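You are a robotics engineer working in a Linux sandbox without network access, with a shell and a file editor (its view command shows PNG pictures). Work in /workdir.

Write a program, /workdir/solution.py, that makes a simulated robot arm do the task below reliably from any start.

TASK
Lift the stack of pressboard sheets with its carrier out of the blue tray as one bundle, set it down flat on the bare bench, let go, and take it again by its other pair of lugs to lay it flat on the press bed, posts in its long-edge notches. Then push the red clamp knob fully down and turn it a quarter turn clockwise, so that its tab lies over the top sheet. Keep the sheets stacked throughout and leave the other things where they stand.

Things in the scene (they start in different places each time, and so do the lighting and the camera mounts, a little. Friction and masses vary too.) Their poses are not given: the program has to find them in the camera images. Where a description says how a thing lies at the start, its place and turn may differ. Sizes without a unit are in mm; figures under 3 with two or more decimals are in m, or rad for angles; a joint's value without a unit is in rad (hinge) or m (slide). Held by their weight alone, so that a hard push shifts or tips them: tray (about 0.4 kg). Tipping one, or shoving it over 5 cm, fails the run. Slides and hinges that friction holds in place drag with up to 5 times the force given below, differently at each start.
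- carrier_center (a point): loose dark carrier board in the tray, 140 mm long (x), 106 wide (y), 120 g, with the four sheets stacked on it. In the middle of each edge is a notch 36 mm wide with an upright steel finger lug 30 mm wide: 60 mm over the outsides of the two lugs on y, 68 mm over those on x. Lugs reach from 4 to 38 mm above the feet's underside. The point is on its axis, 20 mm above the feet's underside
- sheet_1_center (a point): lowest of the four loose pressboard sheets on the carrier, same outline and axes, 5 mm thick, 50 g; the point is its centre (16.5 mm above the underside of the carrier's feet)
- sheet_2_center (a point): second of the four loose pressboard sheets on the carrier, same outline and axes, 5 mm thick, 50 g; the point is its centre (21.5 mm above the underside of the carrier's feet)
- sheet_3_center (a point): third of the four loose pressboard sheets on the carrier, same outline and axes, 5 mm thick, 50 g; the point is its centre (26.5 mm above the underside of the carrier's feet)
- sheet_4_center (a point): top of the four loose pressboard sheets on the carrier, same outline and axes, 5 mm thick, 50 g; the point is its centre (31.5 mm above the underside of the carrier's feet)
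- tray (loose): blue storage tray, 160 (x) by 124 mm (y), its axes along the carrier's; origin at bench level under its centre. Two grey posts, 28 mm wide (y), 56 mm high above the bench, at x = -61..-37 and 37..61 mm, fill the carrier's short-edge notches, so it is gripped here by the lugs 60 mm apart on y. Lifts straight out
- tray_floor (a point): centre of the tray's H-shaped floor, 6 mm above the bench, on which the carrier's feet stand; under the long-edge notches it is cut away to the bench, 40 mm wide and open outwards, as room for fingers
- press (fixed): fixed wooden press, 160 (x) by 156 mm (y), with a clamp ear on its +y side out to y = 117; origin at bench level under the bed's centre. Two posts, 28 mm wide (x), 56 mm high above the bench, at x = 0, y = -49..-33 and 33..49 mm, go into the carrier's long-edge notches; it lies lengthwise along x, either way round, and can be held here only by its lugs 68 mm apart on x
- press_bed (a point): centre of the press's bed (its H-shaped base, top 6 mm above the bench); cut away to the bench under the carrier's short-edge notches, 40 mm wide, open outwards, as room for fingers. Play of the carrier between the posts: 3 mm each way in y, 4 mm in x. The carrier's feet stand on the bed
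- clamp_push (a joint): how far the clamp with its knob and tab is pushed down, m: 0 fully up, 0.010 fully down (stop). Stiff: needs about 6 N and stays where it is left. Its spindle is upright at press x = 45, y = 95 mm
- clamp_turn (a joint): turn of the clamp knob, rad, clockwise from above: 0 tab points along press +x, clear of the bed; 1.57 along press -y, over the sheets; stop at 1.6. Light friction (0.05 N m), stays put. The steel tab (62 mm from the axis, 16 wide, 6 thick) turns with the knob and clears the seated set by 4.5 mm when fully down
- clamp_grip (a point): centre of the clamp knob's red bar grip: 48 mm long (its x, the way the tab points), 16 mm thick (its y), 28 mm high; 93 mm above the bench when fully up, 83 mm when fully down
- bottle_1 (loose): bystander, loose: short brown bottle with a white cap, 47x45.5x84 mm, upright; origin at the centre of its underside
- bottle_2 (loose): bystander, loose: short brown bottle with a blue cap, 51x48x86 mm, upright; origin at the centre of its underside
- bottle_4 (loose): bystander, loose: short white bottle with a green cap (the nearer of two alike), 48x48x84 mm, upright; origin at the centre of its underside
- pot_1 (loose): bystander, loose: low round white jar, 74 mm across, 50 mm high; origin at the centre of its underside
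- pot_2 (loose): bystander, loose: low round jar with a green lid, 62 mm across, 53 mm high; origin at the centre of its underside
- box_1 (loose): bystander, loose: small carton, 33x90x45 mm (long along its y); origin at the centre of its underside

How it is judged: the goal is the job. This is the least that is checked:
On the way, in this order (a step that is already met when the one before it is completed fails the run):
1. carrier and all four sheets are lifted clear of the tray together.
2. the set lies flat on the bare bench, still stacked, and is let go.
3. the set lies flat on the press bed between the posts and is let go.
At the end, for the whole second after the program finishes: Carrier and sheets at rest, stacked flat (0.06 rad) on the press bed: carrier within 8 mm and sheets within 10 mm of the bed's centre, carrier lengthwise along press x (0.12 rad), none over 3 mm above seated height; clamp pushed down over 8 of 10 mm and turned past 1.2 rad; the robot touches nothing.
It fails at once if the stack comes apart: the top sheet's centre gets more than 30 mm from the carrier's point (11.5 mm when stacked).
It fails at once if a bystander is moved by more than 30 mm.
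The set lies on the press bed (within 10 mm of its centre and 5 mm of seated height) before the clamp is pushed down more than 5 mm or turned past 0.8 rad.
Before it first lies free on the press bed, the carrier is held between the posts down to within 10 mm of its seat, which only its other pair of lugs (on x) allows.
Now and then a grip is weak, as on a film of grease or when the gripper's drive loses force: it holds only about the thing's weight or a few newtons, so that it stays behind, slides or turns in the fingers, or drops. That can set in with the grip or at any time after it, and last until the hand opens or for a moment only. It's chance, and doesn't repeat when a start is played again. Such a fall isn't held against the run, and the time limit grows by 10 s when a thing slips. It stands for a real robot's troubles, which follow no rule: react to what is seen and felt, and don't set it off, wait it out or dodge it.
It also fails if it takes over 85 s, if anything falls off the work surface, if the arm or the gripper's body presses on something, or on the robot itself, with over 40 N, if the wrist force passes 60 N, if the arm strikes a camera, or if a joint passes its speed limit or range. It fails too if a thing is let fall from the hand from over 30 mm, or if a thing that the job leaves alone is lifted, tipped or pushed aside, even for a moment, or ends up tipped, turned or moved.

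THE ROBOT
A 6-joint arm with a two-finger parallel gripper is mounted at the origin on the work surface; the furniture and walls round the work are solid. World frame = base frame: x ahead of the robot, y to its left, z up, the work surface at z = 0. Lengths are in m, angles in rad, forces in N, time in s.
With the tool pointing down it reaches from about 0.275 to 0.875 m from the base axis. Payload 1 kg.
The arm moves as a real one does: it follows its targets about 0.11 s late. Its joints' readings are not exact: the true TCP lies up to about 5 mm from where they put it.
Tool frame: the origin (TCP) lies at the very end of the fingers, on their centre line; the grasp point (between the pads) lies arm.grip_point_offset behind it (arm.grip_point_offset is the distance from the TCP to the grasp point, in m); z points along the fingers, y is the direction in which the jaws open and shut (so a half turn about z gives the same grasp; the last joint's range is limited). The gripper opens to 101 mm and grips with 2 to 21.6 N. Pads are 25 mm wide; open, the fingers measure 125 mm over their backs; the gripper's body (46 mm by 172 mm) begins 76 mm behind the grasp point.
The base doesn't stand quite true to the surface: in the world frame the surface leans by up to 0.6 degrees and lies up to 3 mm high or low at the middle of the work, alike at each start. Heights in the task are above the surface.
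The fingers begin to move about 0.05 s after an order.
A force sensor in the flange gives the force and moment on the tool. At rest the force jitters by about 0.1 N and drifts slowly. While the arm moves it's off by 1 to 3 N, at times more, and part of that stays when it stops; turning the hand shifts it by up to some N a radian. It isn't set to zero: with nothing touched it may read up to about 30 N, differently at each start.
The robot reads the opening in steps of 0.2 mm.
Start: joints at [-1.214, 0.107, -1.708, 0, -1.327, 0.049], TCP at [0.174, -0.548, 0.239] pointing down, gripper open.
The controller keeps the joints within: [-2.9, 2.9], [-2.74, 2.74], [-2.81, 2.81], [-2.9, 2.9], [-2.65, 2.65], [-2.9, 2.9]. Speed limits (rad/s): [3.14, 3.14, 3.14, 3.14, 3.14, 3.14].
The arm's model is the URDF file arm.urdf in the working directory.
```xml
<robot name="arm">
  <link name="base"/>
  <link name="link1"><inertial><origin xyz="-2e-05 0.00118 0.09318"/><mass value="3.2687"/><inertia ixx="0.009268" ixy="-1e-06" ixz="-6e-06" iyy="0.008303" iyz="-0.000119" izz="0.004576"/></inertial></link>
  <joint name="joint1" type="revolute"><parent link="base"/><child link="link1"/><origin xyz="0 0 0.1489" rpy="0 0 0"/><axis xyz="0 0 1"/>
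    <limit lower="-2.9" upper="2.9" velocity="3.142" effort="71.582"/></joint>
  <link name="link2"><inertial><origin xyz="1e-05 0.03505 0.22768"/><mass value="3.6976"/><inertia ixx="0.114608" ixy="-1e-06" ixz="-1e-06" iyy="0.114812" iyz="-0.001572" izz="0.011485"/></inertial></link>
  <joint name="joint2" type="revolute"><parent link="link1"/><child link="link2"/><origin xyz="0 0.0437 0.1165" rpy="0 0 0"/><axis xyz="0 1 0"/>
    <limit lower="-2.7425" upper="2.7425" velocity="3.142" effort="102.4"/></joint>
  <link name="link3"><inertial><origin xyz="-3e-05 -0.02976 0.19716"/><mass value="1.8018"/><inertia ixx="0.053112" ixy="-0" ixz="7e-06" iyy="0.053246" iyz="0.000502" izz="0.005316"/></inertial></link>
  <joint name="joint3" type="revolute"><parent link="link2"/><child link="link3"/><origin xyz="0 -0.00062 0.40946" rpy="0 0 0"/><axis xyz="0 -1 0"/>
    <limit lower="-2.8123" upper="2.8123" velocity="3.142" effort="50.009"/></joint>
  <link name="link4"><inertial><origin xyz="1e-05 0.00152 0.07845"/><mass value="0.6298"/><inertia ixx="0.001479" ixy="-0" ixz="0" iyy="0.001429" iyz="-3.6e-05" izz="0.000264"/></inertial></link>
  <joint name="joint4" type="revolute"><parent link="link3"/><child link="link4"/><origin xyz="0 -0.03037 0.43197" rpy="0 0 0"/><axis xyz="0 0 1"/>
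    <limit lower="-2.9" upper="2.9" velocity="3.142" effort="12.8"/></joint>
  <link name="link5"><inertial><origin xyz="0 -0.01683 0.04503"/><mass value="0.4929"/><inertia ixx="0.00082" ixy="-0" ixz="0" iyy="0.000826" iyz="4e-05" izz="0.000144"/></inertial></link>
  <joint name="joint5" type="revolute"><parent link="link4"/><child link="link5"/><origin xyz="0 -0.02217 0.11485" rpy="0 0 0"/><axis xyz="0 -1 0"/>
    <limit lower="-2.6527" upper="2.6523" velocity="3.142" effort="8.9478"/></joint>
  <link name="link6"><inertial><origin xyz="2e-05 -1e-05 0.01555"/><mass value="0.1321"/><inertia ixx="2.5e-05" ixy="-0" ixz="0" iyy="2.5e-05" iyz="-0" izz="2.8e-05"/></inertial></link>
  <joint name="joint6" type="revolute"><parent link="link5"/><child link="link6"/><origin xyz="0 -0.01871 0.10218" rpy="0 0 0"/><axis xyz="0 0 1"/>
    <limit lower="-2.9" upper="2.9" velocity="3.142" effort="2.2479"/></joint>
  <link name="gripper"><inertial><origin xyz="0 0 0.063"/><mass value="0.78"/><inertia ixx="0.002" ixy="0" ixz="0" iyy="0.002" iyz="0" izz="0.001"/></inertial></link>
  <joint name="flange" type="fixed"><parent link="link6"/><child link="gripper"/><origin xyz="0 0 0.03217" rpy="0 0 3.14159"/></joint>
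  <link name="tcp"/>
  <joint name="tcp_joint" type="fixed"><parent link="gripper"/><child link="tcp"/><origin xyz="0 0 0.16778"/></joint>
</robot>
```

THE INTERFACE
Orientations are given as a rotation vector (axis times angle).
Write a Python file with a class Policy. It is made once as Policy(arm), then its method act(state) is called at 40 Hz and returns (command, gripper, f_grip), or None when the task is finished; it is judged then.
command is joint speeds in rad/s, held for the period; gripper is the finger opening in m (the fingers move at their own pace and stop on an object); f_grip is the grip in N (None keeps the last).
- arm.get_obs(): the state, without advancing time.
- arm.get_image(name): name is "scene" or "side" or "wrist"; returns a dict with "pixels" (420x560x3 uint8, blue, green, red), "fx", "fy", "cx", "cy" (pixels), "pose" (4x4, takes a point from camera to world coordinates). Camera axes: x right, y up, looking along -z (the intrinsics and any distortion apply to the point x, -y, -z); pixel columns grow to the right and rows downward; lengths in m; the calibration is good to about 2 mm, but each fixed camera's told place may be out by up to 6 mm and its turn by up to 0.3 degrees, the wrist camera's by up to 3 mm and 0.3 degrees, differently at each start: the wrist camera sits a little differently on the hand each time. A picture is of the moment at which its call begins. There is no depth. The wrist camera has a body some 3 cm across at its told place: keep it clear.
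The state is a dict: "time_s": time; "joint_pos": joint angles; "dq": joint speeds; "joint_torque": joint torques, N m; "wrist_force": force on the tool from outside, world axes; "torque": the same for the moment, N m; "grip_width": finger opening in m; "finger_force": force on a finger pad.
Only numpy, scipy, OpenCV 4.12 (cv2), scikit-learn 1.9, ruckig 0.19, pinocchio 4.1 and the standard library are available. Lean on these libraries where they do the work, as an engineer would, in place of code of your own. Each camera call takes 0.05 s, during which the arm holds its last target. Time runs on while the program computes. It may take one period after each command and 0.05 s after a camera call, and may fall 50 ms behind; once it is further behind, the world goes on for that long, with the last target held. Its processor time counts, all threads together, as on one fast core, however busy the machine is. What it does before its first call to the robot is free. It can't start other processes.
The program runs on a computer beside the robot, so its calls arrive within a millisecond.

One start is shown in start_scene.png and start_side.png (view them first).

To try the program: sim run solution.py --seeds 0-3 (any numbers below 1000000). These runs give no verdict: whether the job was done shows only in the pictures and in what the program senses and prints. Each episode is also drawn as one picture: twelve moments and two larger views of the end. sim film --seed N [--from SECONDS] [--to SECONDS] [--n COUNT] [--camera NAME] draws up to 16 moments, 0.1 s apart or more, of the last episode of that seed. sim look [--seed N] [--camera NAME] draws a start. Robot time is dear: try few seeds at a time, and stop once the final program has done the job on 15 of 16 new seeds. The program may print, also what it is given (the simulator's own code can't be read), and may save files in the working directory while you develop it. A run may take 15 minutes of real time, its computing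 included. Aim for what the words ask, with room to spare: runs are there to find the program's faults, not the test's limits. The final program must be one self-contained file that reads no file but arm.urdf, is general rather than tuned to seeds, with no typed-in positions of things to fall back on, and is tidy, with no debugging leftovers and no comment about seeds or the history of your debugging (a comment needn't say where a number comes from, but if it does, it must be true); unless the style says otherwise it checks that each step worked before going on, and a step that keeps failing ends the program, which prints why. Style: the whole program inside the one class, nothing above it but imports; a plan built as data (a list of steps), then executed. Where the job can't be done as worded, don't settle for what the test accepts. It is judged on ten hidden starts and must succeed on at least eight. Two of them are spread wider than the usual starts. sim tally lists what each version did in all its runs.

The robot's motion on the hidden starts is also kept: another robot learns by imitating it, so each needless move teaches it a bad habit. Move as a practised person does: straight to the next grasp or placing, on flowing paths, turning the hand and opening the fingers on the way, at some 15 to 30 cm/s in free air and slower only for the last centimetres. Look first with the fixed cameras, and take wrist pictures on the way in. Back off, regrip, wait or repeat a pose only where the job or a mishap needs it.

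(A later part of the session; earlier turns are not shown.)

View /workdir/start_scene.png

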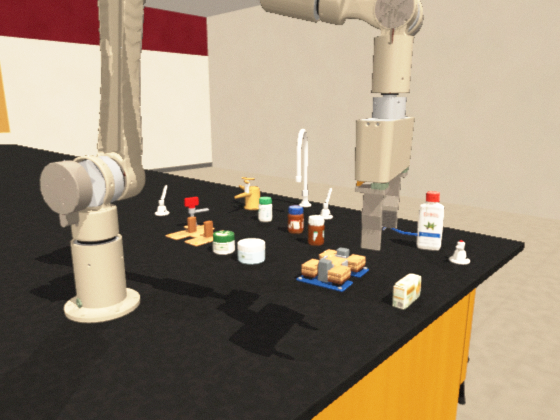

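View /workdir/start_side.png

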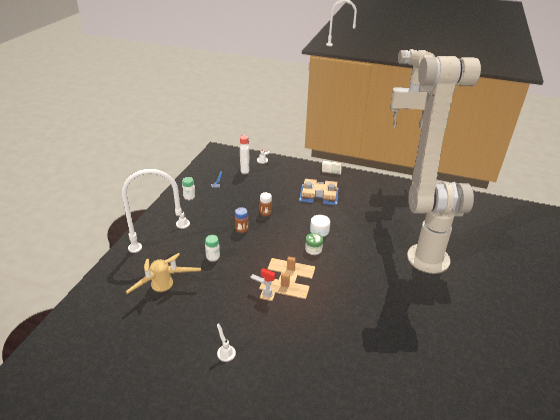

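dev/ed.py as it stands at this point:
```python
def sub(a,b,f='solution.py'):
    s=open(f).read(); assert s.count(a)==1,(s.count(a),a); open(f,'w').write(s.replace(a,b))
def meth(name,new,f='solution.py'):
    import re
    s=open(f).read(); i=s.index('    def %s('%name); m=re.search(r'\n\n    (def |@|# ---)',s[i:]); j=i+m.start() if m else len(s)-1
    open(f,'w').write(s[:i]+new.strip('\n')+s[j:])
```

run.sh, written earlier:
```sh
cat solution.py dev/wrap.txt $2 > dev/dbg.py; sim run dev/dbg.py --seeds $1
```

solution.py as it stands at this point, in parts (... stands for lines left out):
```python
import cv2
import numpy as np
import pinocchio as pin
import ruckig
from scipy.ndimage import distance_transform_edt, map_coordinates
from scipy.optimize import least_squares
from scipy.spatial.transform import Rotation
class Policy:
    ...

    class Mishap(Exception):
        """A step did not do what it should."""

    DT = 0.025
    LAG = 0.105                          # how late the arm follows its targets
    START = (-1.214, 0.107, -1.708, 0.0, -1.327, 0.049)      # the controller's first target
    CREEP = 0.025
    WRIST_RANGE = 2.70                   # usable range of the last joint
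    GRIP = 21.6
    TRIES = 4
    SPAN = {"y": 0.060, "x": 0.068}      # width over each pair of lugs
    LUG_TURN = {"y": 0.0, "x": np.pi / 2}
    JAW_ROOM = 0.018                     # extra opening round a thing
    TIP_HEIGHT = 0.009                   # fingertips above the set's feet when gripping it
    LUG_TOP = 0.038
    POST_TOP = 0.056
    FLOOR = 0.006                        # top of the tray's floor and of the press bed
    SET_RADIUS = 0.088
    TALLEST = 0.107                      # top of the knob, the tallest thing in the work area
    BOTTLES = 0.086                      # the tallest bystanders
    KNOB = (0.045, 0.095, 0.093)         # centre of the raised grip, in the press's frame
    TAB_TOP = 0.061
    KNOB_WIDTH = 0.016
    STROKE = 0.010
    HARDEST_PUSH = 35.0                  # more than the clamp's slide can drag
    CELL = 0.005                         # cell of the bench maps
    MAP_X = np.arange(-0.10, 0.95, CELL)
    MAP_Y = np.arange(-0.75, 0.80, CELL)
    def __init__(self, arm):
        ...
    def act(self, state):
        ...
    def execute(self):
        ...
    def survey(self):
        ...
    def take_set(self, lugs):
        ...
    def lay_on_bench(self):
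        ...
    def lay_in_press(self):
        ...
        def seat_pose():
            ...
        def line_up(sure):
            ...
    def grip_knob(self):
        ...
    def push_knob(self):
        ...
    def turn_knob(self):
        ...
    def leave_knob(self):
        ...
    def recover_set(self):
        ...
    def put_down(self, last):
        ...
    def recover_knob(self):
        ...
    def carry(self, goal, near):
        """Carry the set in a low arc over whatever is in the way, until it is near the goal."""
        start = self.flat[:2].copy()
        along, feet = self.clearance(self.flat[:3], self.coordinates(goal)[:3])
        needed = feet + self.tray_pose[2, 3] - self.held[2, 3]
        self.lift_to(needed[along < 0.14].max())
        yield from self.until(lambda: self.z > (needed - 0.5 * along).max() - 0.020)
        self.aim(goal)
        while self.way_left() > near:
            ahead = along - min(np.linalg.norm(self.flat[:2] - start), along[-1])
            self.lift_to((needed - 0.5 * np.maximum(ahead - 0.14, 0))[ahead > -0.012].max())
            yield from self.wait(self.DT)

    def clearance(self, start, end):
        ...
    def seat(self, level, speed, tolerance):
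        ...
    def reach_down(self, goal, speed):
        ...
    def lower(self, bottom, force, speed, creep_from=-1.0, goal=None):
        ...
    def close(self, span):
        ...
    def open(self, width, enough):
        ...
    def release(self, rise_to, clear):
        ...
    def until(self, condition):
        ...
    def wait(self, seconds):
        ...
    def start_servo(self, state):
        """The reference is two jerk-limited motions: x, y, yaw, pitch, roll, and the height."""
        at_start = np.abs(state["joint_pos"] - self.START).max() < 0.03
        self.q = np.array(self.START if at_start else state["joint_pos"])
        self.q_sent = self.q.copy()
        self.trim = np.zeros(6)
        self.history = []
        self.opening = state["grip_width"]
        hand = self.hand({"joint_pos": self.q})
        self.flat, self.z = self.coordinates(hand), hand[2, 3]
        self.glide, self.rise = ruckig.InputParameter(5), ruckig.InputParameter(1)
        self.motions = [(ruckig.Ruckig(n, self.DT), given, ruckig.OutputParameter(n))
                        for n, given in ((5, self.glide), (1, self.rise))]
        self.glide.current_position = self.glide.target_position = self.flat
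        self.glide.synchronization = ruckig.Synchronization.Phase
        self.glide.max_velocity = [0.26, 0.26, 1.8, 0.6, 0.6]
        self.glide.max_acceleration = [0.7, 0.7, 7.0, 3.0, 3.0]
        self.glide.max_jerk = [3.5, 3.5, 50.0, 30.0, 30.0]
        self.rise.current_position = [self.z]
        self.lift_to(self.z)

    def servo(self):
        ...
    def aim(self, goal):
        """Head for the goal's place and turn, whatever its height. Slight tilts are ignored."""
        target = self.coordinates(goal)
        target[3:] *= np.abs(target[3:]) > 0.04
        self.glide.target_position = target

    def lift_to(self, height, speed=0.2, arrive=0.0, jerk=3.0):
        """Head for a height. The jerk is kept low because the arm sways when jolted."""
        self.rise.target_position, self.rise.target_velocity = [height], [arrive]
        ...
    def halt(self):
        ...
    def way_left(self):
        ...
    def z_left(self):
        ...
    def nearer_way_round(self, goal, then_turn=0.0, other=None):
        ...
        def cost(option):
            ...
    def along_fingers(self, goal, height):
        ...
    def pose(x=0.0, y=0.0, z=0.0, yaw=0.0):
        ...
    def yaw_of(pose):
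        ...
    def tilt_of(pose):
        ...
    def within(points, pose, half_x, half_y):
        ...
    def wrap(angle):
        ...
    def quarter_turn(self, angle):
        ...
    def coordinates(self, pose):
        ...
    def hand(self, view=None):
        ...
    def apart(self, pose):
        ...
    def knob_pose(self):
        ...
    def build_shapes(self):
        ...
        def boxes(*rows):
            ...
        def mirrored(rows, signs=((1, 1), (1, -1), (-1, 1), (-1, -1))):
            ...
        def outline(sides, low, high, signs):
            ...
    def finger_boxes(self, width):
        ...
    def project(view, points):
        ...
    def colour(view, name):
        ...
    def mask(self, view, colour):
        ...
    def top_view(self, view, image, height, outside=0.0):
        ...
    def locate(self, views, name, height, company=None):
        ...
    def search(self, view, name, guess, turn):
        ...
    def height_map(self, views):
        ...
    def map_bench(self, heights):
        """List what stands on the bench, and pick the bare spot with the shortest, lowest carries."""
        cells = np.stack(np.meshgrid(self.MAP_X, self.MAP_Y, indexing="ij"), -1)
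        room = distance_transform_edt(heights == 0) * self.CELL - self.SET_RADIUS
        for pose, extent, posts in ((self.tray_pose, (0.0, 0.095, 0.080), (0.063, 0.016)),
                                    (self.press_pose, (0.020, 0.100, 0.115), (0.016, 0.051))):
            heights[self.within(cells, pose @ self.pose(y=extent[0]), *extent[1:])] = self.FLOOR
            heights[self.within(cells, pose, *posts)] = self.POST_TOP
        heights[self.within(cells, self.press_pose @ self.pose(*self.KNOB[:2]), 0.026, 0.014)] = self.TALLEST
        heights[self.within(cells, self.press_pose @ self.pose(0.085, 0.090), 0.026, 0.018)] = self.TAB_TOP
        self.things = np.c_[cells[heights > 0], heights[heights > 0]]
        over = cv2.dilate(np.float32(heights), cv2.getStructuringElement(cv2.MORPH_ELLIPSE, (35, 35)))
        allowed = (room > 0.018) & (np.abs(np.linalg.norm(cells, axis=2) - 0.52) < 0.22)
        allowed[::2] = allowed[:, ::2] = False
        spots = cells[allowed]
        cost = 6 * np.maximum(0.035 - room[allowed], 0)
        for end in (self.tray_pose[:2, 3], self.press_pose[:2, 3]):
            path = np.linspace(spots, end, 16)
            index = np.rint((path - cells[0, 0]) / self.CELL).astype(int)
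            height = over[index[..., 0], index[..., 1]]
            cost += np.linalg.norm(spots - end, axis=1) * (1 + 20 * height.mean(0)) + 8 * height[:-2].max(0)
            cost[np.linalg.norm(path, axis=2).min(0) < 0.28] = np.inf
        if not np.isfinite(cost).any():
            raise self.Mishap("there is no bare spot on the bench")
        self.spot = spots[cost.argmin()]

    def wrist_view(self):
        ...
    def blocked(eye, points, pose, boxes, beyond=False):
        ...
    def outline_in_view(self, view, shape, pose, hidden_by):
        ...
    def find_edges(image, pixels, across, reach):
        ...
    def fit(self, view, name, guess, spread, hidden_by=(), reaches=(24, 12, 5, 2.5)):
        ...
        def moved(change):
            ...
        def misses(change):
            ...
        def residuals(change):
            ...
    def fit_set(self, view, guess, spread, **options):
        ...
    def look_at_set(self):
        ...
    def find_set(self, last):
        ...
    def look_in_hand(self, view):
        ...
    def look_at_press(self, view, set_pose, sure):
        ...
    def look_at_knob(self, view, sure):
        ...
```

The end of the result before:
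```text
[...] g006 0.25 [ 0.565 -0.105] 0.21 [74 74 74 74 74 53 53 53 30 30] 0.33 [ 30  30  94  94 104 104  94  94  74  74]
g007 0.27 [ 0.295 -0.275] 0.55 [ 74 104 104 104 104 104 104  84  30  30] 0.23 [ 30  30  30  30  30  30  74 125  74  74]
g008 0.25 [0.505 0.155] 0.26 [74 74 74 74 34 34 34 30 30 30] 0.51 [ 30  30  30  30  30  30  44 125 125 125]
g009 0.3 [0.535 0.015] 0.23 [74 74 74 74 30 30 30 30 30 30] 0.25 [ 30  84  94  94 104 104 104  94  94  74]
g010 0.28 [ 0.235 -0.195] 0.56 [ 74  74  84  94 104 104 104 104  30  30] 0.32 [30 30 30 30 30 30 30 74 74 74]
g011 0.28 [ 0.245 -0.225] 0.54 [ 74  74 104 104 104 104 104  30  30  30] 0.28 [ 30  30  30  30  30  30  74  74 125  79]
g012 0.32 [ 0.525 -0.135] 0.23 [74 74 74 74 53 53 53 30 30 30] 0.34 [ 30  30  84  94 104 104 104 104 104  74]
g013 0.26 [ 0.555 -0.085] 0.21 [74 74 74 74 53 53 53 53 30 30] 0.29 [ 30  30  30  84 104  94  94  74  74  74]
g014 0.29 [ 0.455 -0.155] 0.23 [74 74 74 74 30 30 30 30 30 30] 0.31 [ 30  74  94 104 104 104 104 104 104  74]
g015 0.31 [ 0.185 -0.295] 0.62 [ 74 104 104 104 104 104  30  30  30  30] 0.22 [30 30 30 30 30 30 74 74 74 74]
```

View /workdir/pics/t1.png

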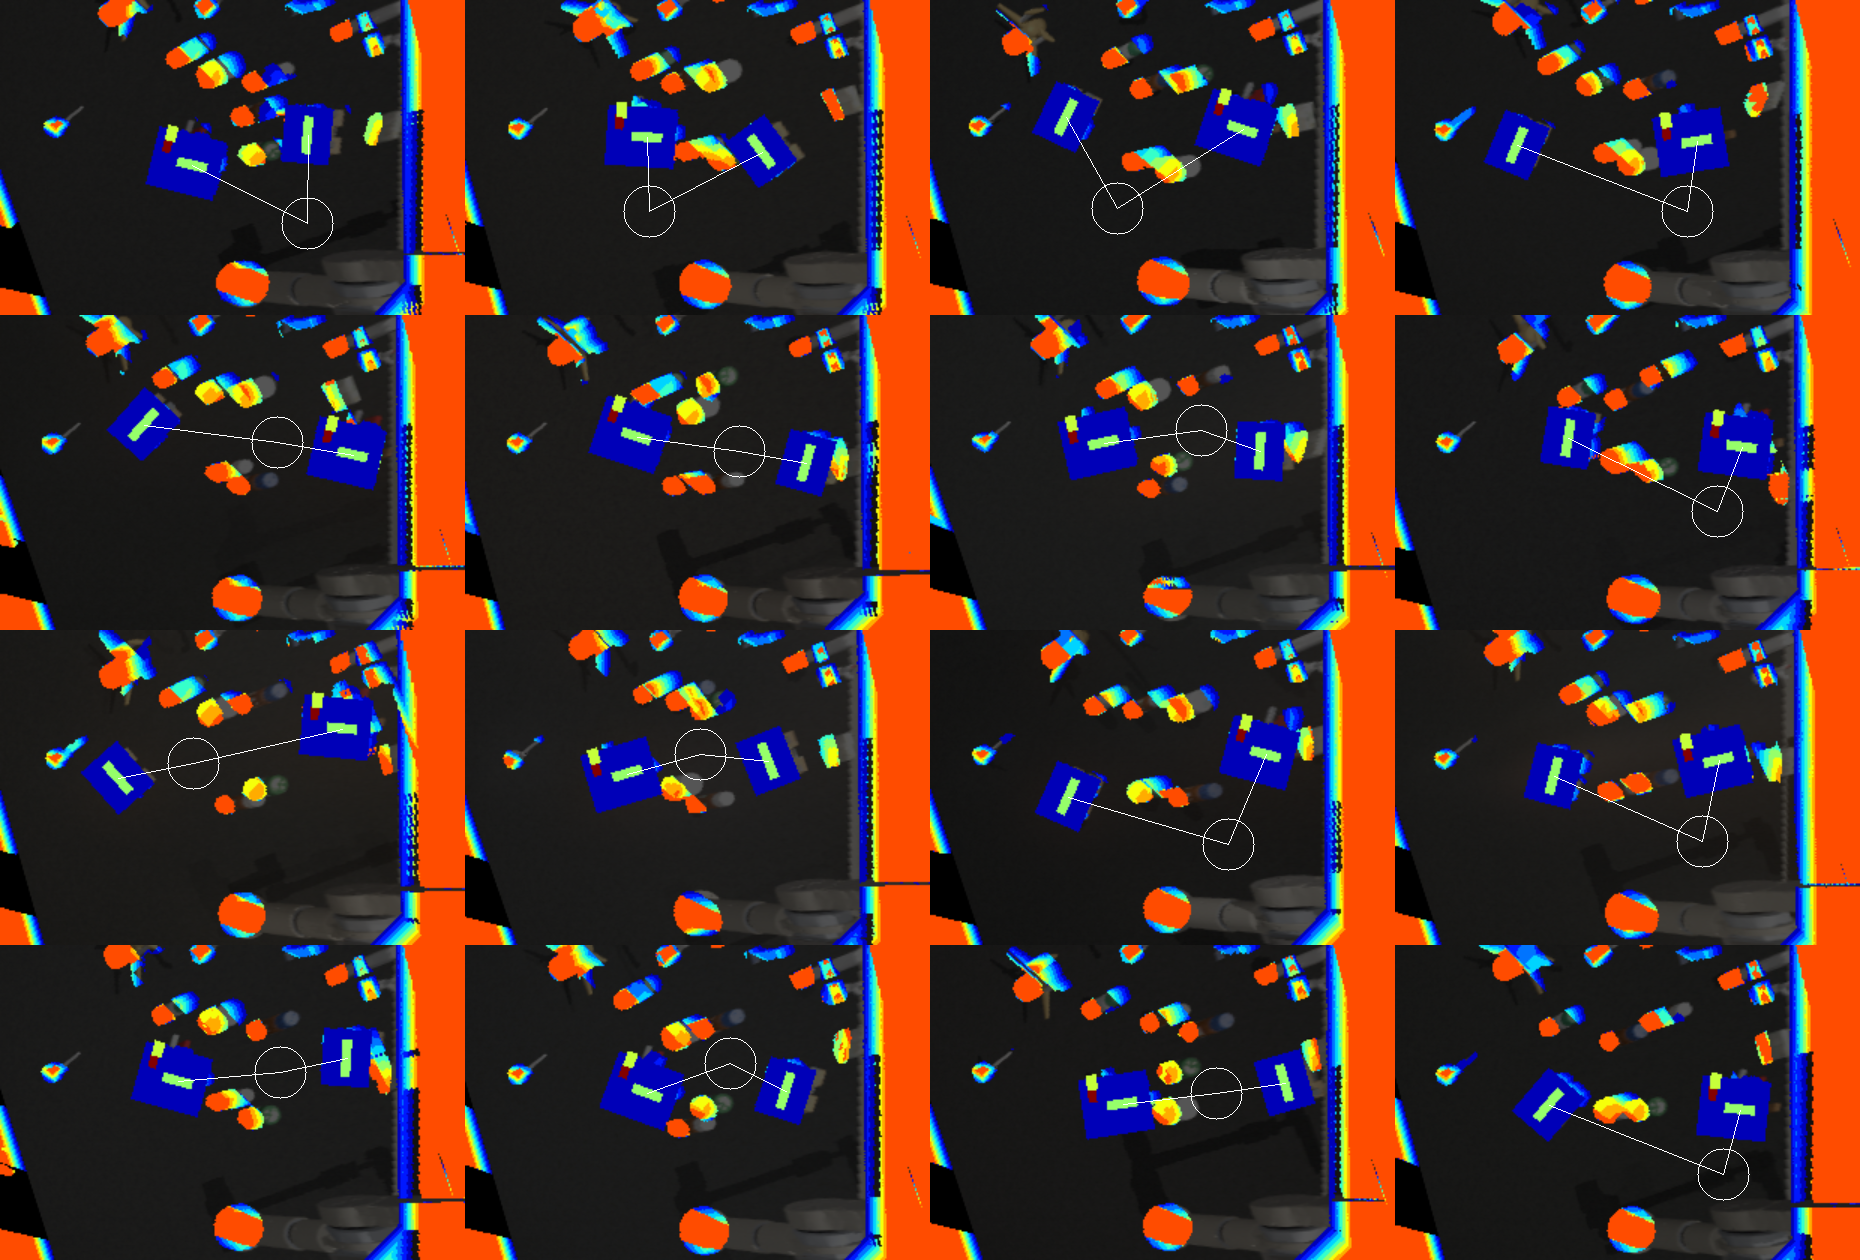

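```bash
cd /workdir; cat > /tmp/e.py <<'E'
import sys;sys.path.insert(0,'dev');from ed import *
s=open('solution.py').read()
i=s.index('        for pose, extent, posts in');j=s.index('        self.things = np.c_')
s=s[:i]+'''        # The tray's and the press's heights are known better than the cameras show them.
        for pose, x, y, half_x, half_y, height in (
                (self.tray_pose, 0.0, 0.0, 0.092, 0.076, self.FLOOR),
                (self.tray_pose, 0.0, 0.0, 0.063, 0.016, self.POST_TOP),
                (self.press_pose, 0.0, 0.0, 0.092, 0.090, self.FLOOR),
                (self.press_pose, 0.0, 0.0, 0.016, 0.051, self.POST_TOP),
                (self.press_pose, 0.060, 0.098, 0.055, 0.025, self.TAB_TOP),
                (self.press_pose, *self.KNOB[:2], 0.026, 0.014, self.TALLEST)):
            heights[self.within(cells, pose @ self.pose(x, y), half_x, half_y)] = height
'''+s[j:]
open('solution.py','w').write(s)
sub('''        self.glide.target_position = target
''','''        self.glide.target_position = target
        way = np.abs(target[:2] - self.flat[:2])
        if np.linalg.norm(way) > 0.08:
            self.glide.max_velocity = [*self.SPEED * np.maximum(way / np.linalg.norm(way), 0.5), *self.TURN_SPEEDS]
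''')
sub('[0.26, 0.26, 1.8, 0.6, 0.6]','[self.SPEED, self.SPEED, *self.TURN_SPEEDS]')
sub('''    CREEP = 0.025
''','''    SPEED = 0.29
    TURN_SPEEDS = (1.8, 0.6, 0.6)
    CREEP = 0.025
''')
sub('(needed - 0.5 * along).max() - 0.020','(needed - 0.5 * along).max() - 0.016')
E
python /tmp/e.py; python - <<'E'
s=open('/workdir/dev/wrap.txt').read()
s=s.replace('''            print("   %.2f %-5s''','''            if q<0.85 and name!='knob' or name=='knob' or VERBOSE or (name=='set' and s.span and abs((np.linalg.inv(h)@T)[2,3]+.0095)>.003): print("   %.2f %-5s''').replace('Base=Policy','Base=Policy;VERBOSE=False')
s=s.replace('''print("%.2f == %s"%(s.state['time_s'],n)); ''','''s.ts.append(round(s.state['time_s'],1)); ''').replace("s.key=0","s.key=0; s.ts=[]; s.minc=1; s.weak=[]; s.lat=0")
s=s.replace("        if 0: pass\n","""        if s.span and s.held is not None:
            T=s.hand()@s.held
            if min(np.linalg.norm(T[:2,3]-p[:2,3]) for p in(s.tray_pose,s.press_pose))>.012:
                c=s.things[s.within(s.things,T,.07,.053),2]
                if len(c): s.minc=min(s.minc,T[2,3]-s.tray_pose[2,3]-c.max())
        if s.span and st['finger_force']<15: s.weak.append((round(st['time_s'],2),round(st['finger_force'],1)))
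""").replace("print(f,'shift',(s.camera_shift*1000).round(1))","print(f,'shift',(s.camera_shift*1000).round(1),s.ts,'minclear %.0f'%(s.minc*1e3),'maxq6 %.2f'%max(abs(l['joint_pos'][5]) for l in s.log),'weak',len(s.weak),s.weak[:6])")
open('/workdir/dev/wrap.txt','w').write(s)
E
bash dev/run.sh 7-14
```

```text
seed 7: ran (21.32 s, 0.4 s of it while the program computed)
  peaks (forces smoothed over 0.04 s; joint_speed as a share of its limit): {'wrist_N': 23.37, 'joint_speed': 0.58}
  printed:
       11.64 press xyz  517.3  214.8    0.1 ypr   12.9  -0.0  -0.0 q 0.00 | in hand xyz  -41.2    3.2 -104.7 ypr   91.0   0.1  -0.1
       11.67 set   xyz  521.4  178.4   99.0 ypr   11.8   0.5   7.6 q 0.80 | in hand xyz   -4.8   -0.1   -5.7 ypr   90.0   0.6   7.5
       15.69 knob  xyz  542.0  314.1   89.0 ypr    4.1  -0.1  -0.5 q 0.83 | in hand xyz    1.1   20.5  -35.9 ypr    9.6  -0.1  -0.5
       19.92 knob  xyz  542.8  316.2   79.5 ypr  -76.9  -0.5  -0.0 q 1.00 | in hand xyz   -1.2   -1.2  -57.0 ypr    0.6  -0.6  -0.2
    The set lies in the press and is clamped.
    data/run_111759_19982.pkl shift [-1.2 -1.6  0. ] [0.0, 0.0, 4.7, 7.3, 10.1, 14.6, 16.8, 17.6, 18.9] minclear 18 maxq6 1.92 weak 0 []
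seed 8: ran (24.56 s, 0.36 s of it while the program computed)
  peaks (forces smoothed over 0.04 s; joint_speed as a share of its limit): {'wrist_N': 21.74, 'joint_speed': 0.64}
  printed:
       14.53 press xyz  622.5 -335.0    0.2 ypr   -5.4   0.0  -0.1 q 0.00 | in hand xyz  -40.2  -20.6 -130.8 ypr  -93.9  -0.4  -0.2
       18.88 knob  xyz  670.7 -239.0   87.9 ypr   -7.6  -0.2  -0.5 q 0.88 | in hand xyz   12.6   16.8  -38.9 ypr  -17.8  -0.0  -0.4
       23.26 knob  xyz  672.2 -237.0   78.5 ypr  -94.8  -0.3   0.1 q 1.00 | in hand xyz   -1.9   -1.3  -58.6 ypr    1.0  -0.3  -0.1
    The set lies in the press and is clamped.
    data/run_138334_19994.pkl shift [-0.3 -1.2  0. ] [0.0, 0.0, 6.8, 9.6, 12.4, 17.7, 20.0, 20.9, 22.3] minclear 14 maxq6 1.96 weak 0 []
seed 9: ran (21.45 s, 0.33 s of it while the program computed)
  peaks (forces smoothed over 0.04 s; joint_speed as a share of its limit): {'wrist_N': 18.93, 'joint_speed': 0.57}
  printed:
       2.23 set   xyz  511.3 -212.9    6.0 ypr   21.5   0.0  -0.0 q 0.00 | in hand xyz   47.2   28.5 -129.7 ypr   10.8  -0.1  -0.2
       6.30 set   xyz  532.4  -48.6   61.4 ypr   19.1  -0.1   0.4 q 0.80 | in hand xyz    0.2    0.0   -8.3 ypr    0.1   0.2   0.5
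       11.80 press xyz  468.8  226.9   -1.4 ypr   16.6   0.0   0.1 q 0.00 | in hand xyz  -45.6   -3.6 -114.6 ypr   90.1   0.0   0.0
       16.00 knob  xyz  482.2  342.5   89.2 ypr   10.0  -0.6  -0.3 q 0.62 | in hand xyz    2.0   22.2  -34.8 ypr   10.2  -0.6  -0.4
       20.15 knob  xyz  482.8  343.8   77.5 ypr  -69.2  -0.4   0.5 q 0.79 | in hand xyz   -1.9   -1.5  -58.2 ypr    4.0  -0.5   0.3
    The set lies in the press and is clamped.
    data/run_128665_19992.pkl shift [-1.3  0.1  0. ] [0.0, 0.0, 5.0, 7.6, 10.4, 14.8, 17.1, 17.9, 19.1] minclear 18 maxq6 1.94 weak 0 []
seed 10: ran (24.13 s, 0.38 s of it while the program computed)
  peaks (forces smoothed over 0.04 s; joint_speed as a share of its limit): {'wrist_N': 24.87, 'joint_speed': 0.57}
  printed:
       18.66 knob  xyz  531.5 -195.1   86.2 ypr    6.7  -0.2   0.2 q 0.83 | in hand xyz   -1.1   21.1  -37.2 ypr   11.6   0.0   0.2
       22.83 knob  xyz  532.9 -193.8   76.2 ypr  -76.0   0.1   0.1 q 1.00 | in hand xyz   -1.8   -1.0  -55.3 ypr    0.8   0.2  -0.1
    The set lies in the press and is clamped.
    data/run_124537_19986.pkl shift [ 0.6 -2.2  0. ] [0.0, 0.0, 6.5, 10.4, 13.2, 17.5, 19.7, 20.6, 21.9] minclear 21 maxq6 1.04 weak 0 []
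seed 11: ran (24.33 s, 0.33 s of it while the program computed)
  peaks (forces smoothed over 0.04 s; joint_speed as a share of its limit): {'wrist_N': 23.08, 'joint_speed': 0.65}
  printed:
       14.19 press xyz  524.7 -327.0   -0.0 ypr  -15.0  -0.0  -0.0 q 0.00 | in hand xyz  -33.8  -37.0 -126.7 ypr  -90.3  -0.6  -0.1
       18.65 knob  xyz  582.0 -243.8   82.5 ypr  -17.9  -0.5  -0.2 q 0.88 | in hand xyz   11.9   17.3  -40.0 ypr  -18.8  -0.3  -0.2
       22.95 knob  xyz  584.1 -241.9   77.3 ypr -103.0  -0.1   0.3 q 0.83 | in hand xyz   -1.5   -2.1  -57.6 ypr    2.9  -0.0   0.1
    The set lies in the press and is clamped.
    data/run_115165_20038.pkl shift [1.1 0.2 0. ] [0.0, 0.0, 6.4, 9.0, 11.8, 17.4, 19.7, 20.6, 21.9] minclear 12 maxq6 1.84 weak 0 []
seed 12: ran (21.73 s, 0.41 s of it while the program computed)
  peaks (forces smoothed over 0.04 s; joint_speed as a share of its limit): {'wrist_N': 17.69, 'joint_speed': 0.6}
  printed:
       12.25 press xyz  488.7  200.9   -0.0 ypr  -15.3  -0.0   0.0 q 0.00 | in hand xyz  -41.2  -20.4 -115.3 ypr   88.2  -0.1  -0.0
       12.28 set   xyz  499.1  158.5  107.2 ypr  -12.0   1.9   3.2 q 0.81 | in hand xyz   -2.5   -0.5   -8.0 ypr   91.5   1.8   3.1
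       16.18 knob  xyz  557.8  280.4   88.8 ypr  -17.4  -0.4   0.0 q 0.88 | in hand xyz   -0.7   20.8  -36.4 ypr   16.5  -0.5   0.0
       20.32 knob  xyz  560.6  281.2   81.2 ypr -105.3  -0.1   0.4 q 1.00 | in hand xyz   -0.9    0.1  -53.9 ypr    0.7  -0.2   0.2
    The set lies in the press and is clamped.
    data/run_132721_20037.pkl shift [-2.7 -0.9  0. ] [0.0, 0.0, 4.7, 7.5, 10.3, 15.1, 17.3, 18.0, 19.4] minclear 18 maxq6 2.36 weak 0 []
seed 13: ran (21.17 s, 0.55 s of it while the program computed)
  peaks (forces smoothed over 0.04 s; joint_speed as a share of its limit): {'wrist_N': 22.82, 'joint_speed': 0.61}
  printed:
       15.55 knob  xyz  535.3  259.7   87.8 ypr  -19.5   0.1   0.1 q 0.75 | in hand xyz   -4.6  -23.0  -36.1 ypr -160.8  -0.0   0.2
       19.88 knob  xyz  532.6  258.4   76.9 ypr -109.2   0.1   0.1 q 0.96 | in hand xyz   -2.4    1.1  -59.1 ypr -178.7  -0.0  -0.1
    The set lies in the press and is clamped.
    data/run_136995_20048.pkl shift [-0.5  1.8  0. ] [0.0, 0.0, 4.7, 7.5, 10.3, 14.4, 16.6, 17.5, 18.9] minclear 18 maxq6 2.28 weak 0 []
seed 14: ran (21.18 s, 0.33 s of it while the program computed)
  peaks (forces smoothed over 0.04 s; joint_speed as a share of its limit): {'wrist_N': 23.82, 'joint_speed': 0.57}
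  printed:
       11.73 press xyz  406.1  149.2   -1.7 ypr    8.7  -0.0   0.1 q 0.00 | in hand xyz  -44.2    0.7 -114.9 ypr   89.5   0.1  -0.0
       15.76 knob  xyz  440.6  253.4   87.2 ypr    2.6  -0.5  -0.3 q 0.83 | in hand xyz    1.1   22.8  -35.1 ypr   12.8  -0.6  -0.3
       19.88 knob  xyz  441.6  254.3   78.0 ypr  -81.0  -0.3   0.5 q 1.00 | in hand xyz   -0.5   -0.8  -54.2 ypr    0.8  -0.4   0.3
    The set lies in the press and is clamped.
    data/run_142748_20061.pkl shift [0.5 0.4 0. ] [0.0, 0.0, 4.6, 7.4, 10.2, 14.6, 16.9, 17.6, 18.9] minclear 18 maxq6 2.01 weak 0 []
seed 7 drawn, picture: /workdir/pics/film_33_7.png
seed 8 drawn, picture: /workdir/pics/film_33_8.png
seed 9 drawn, picture: /workdir/pics/film_33_9.png
seed 10 drawn, picture: /workdir/pics/film_33_10.png
seed 11 drawn, picture: /workdir/pics/film_33_11.png
seed 12 drawn, picture: /workdir/pics/film_33_12.png
seed 13 drawn, picture: /workdir/pics/film_33_13.png
seed 14 drawn, picture: /workdir/pics/film_33_14.png
8 run
```

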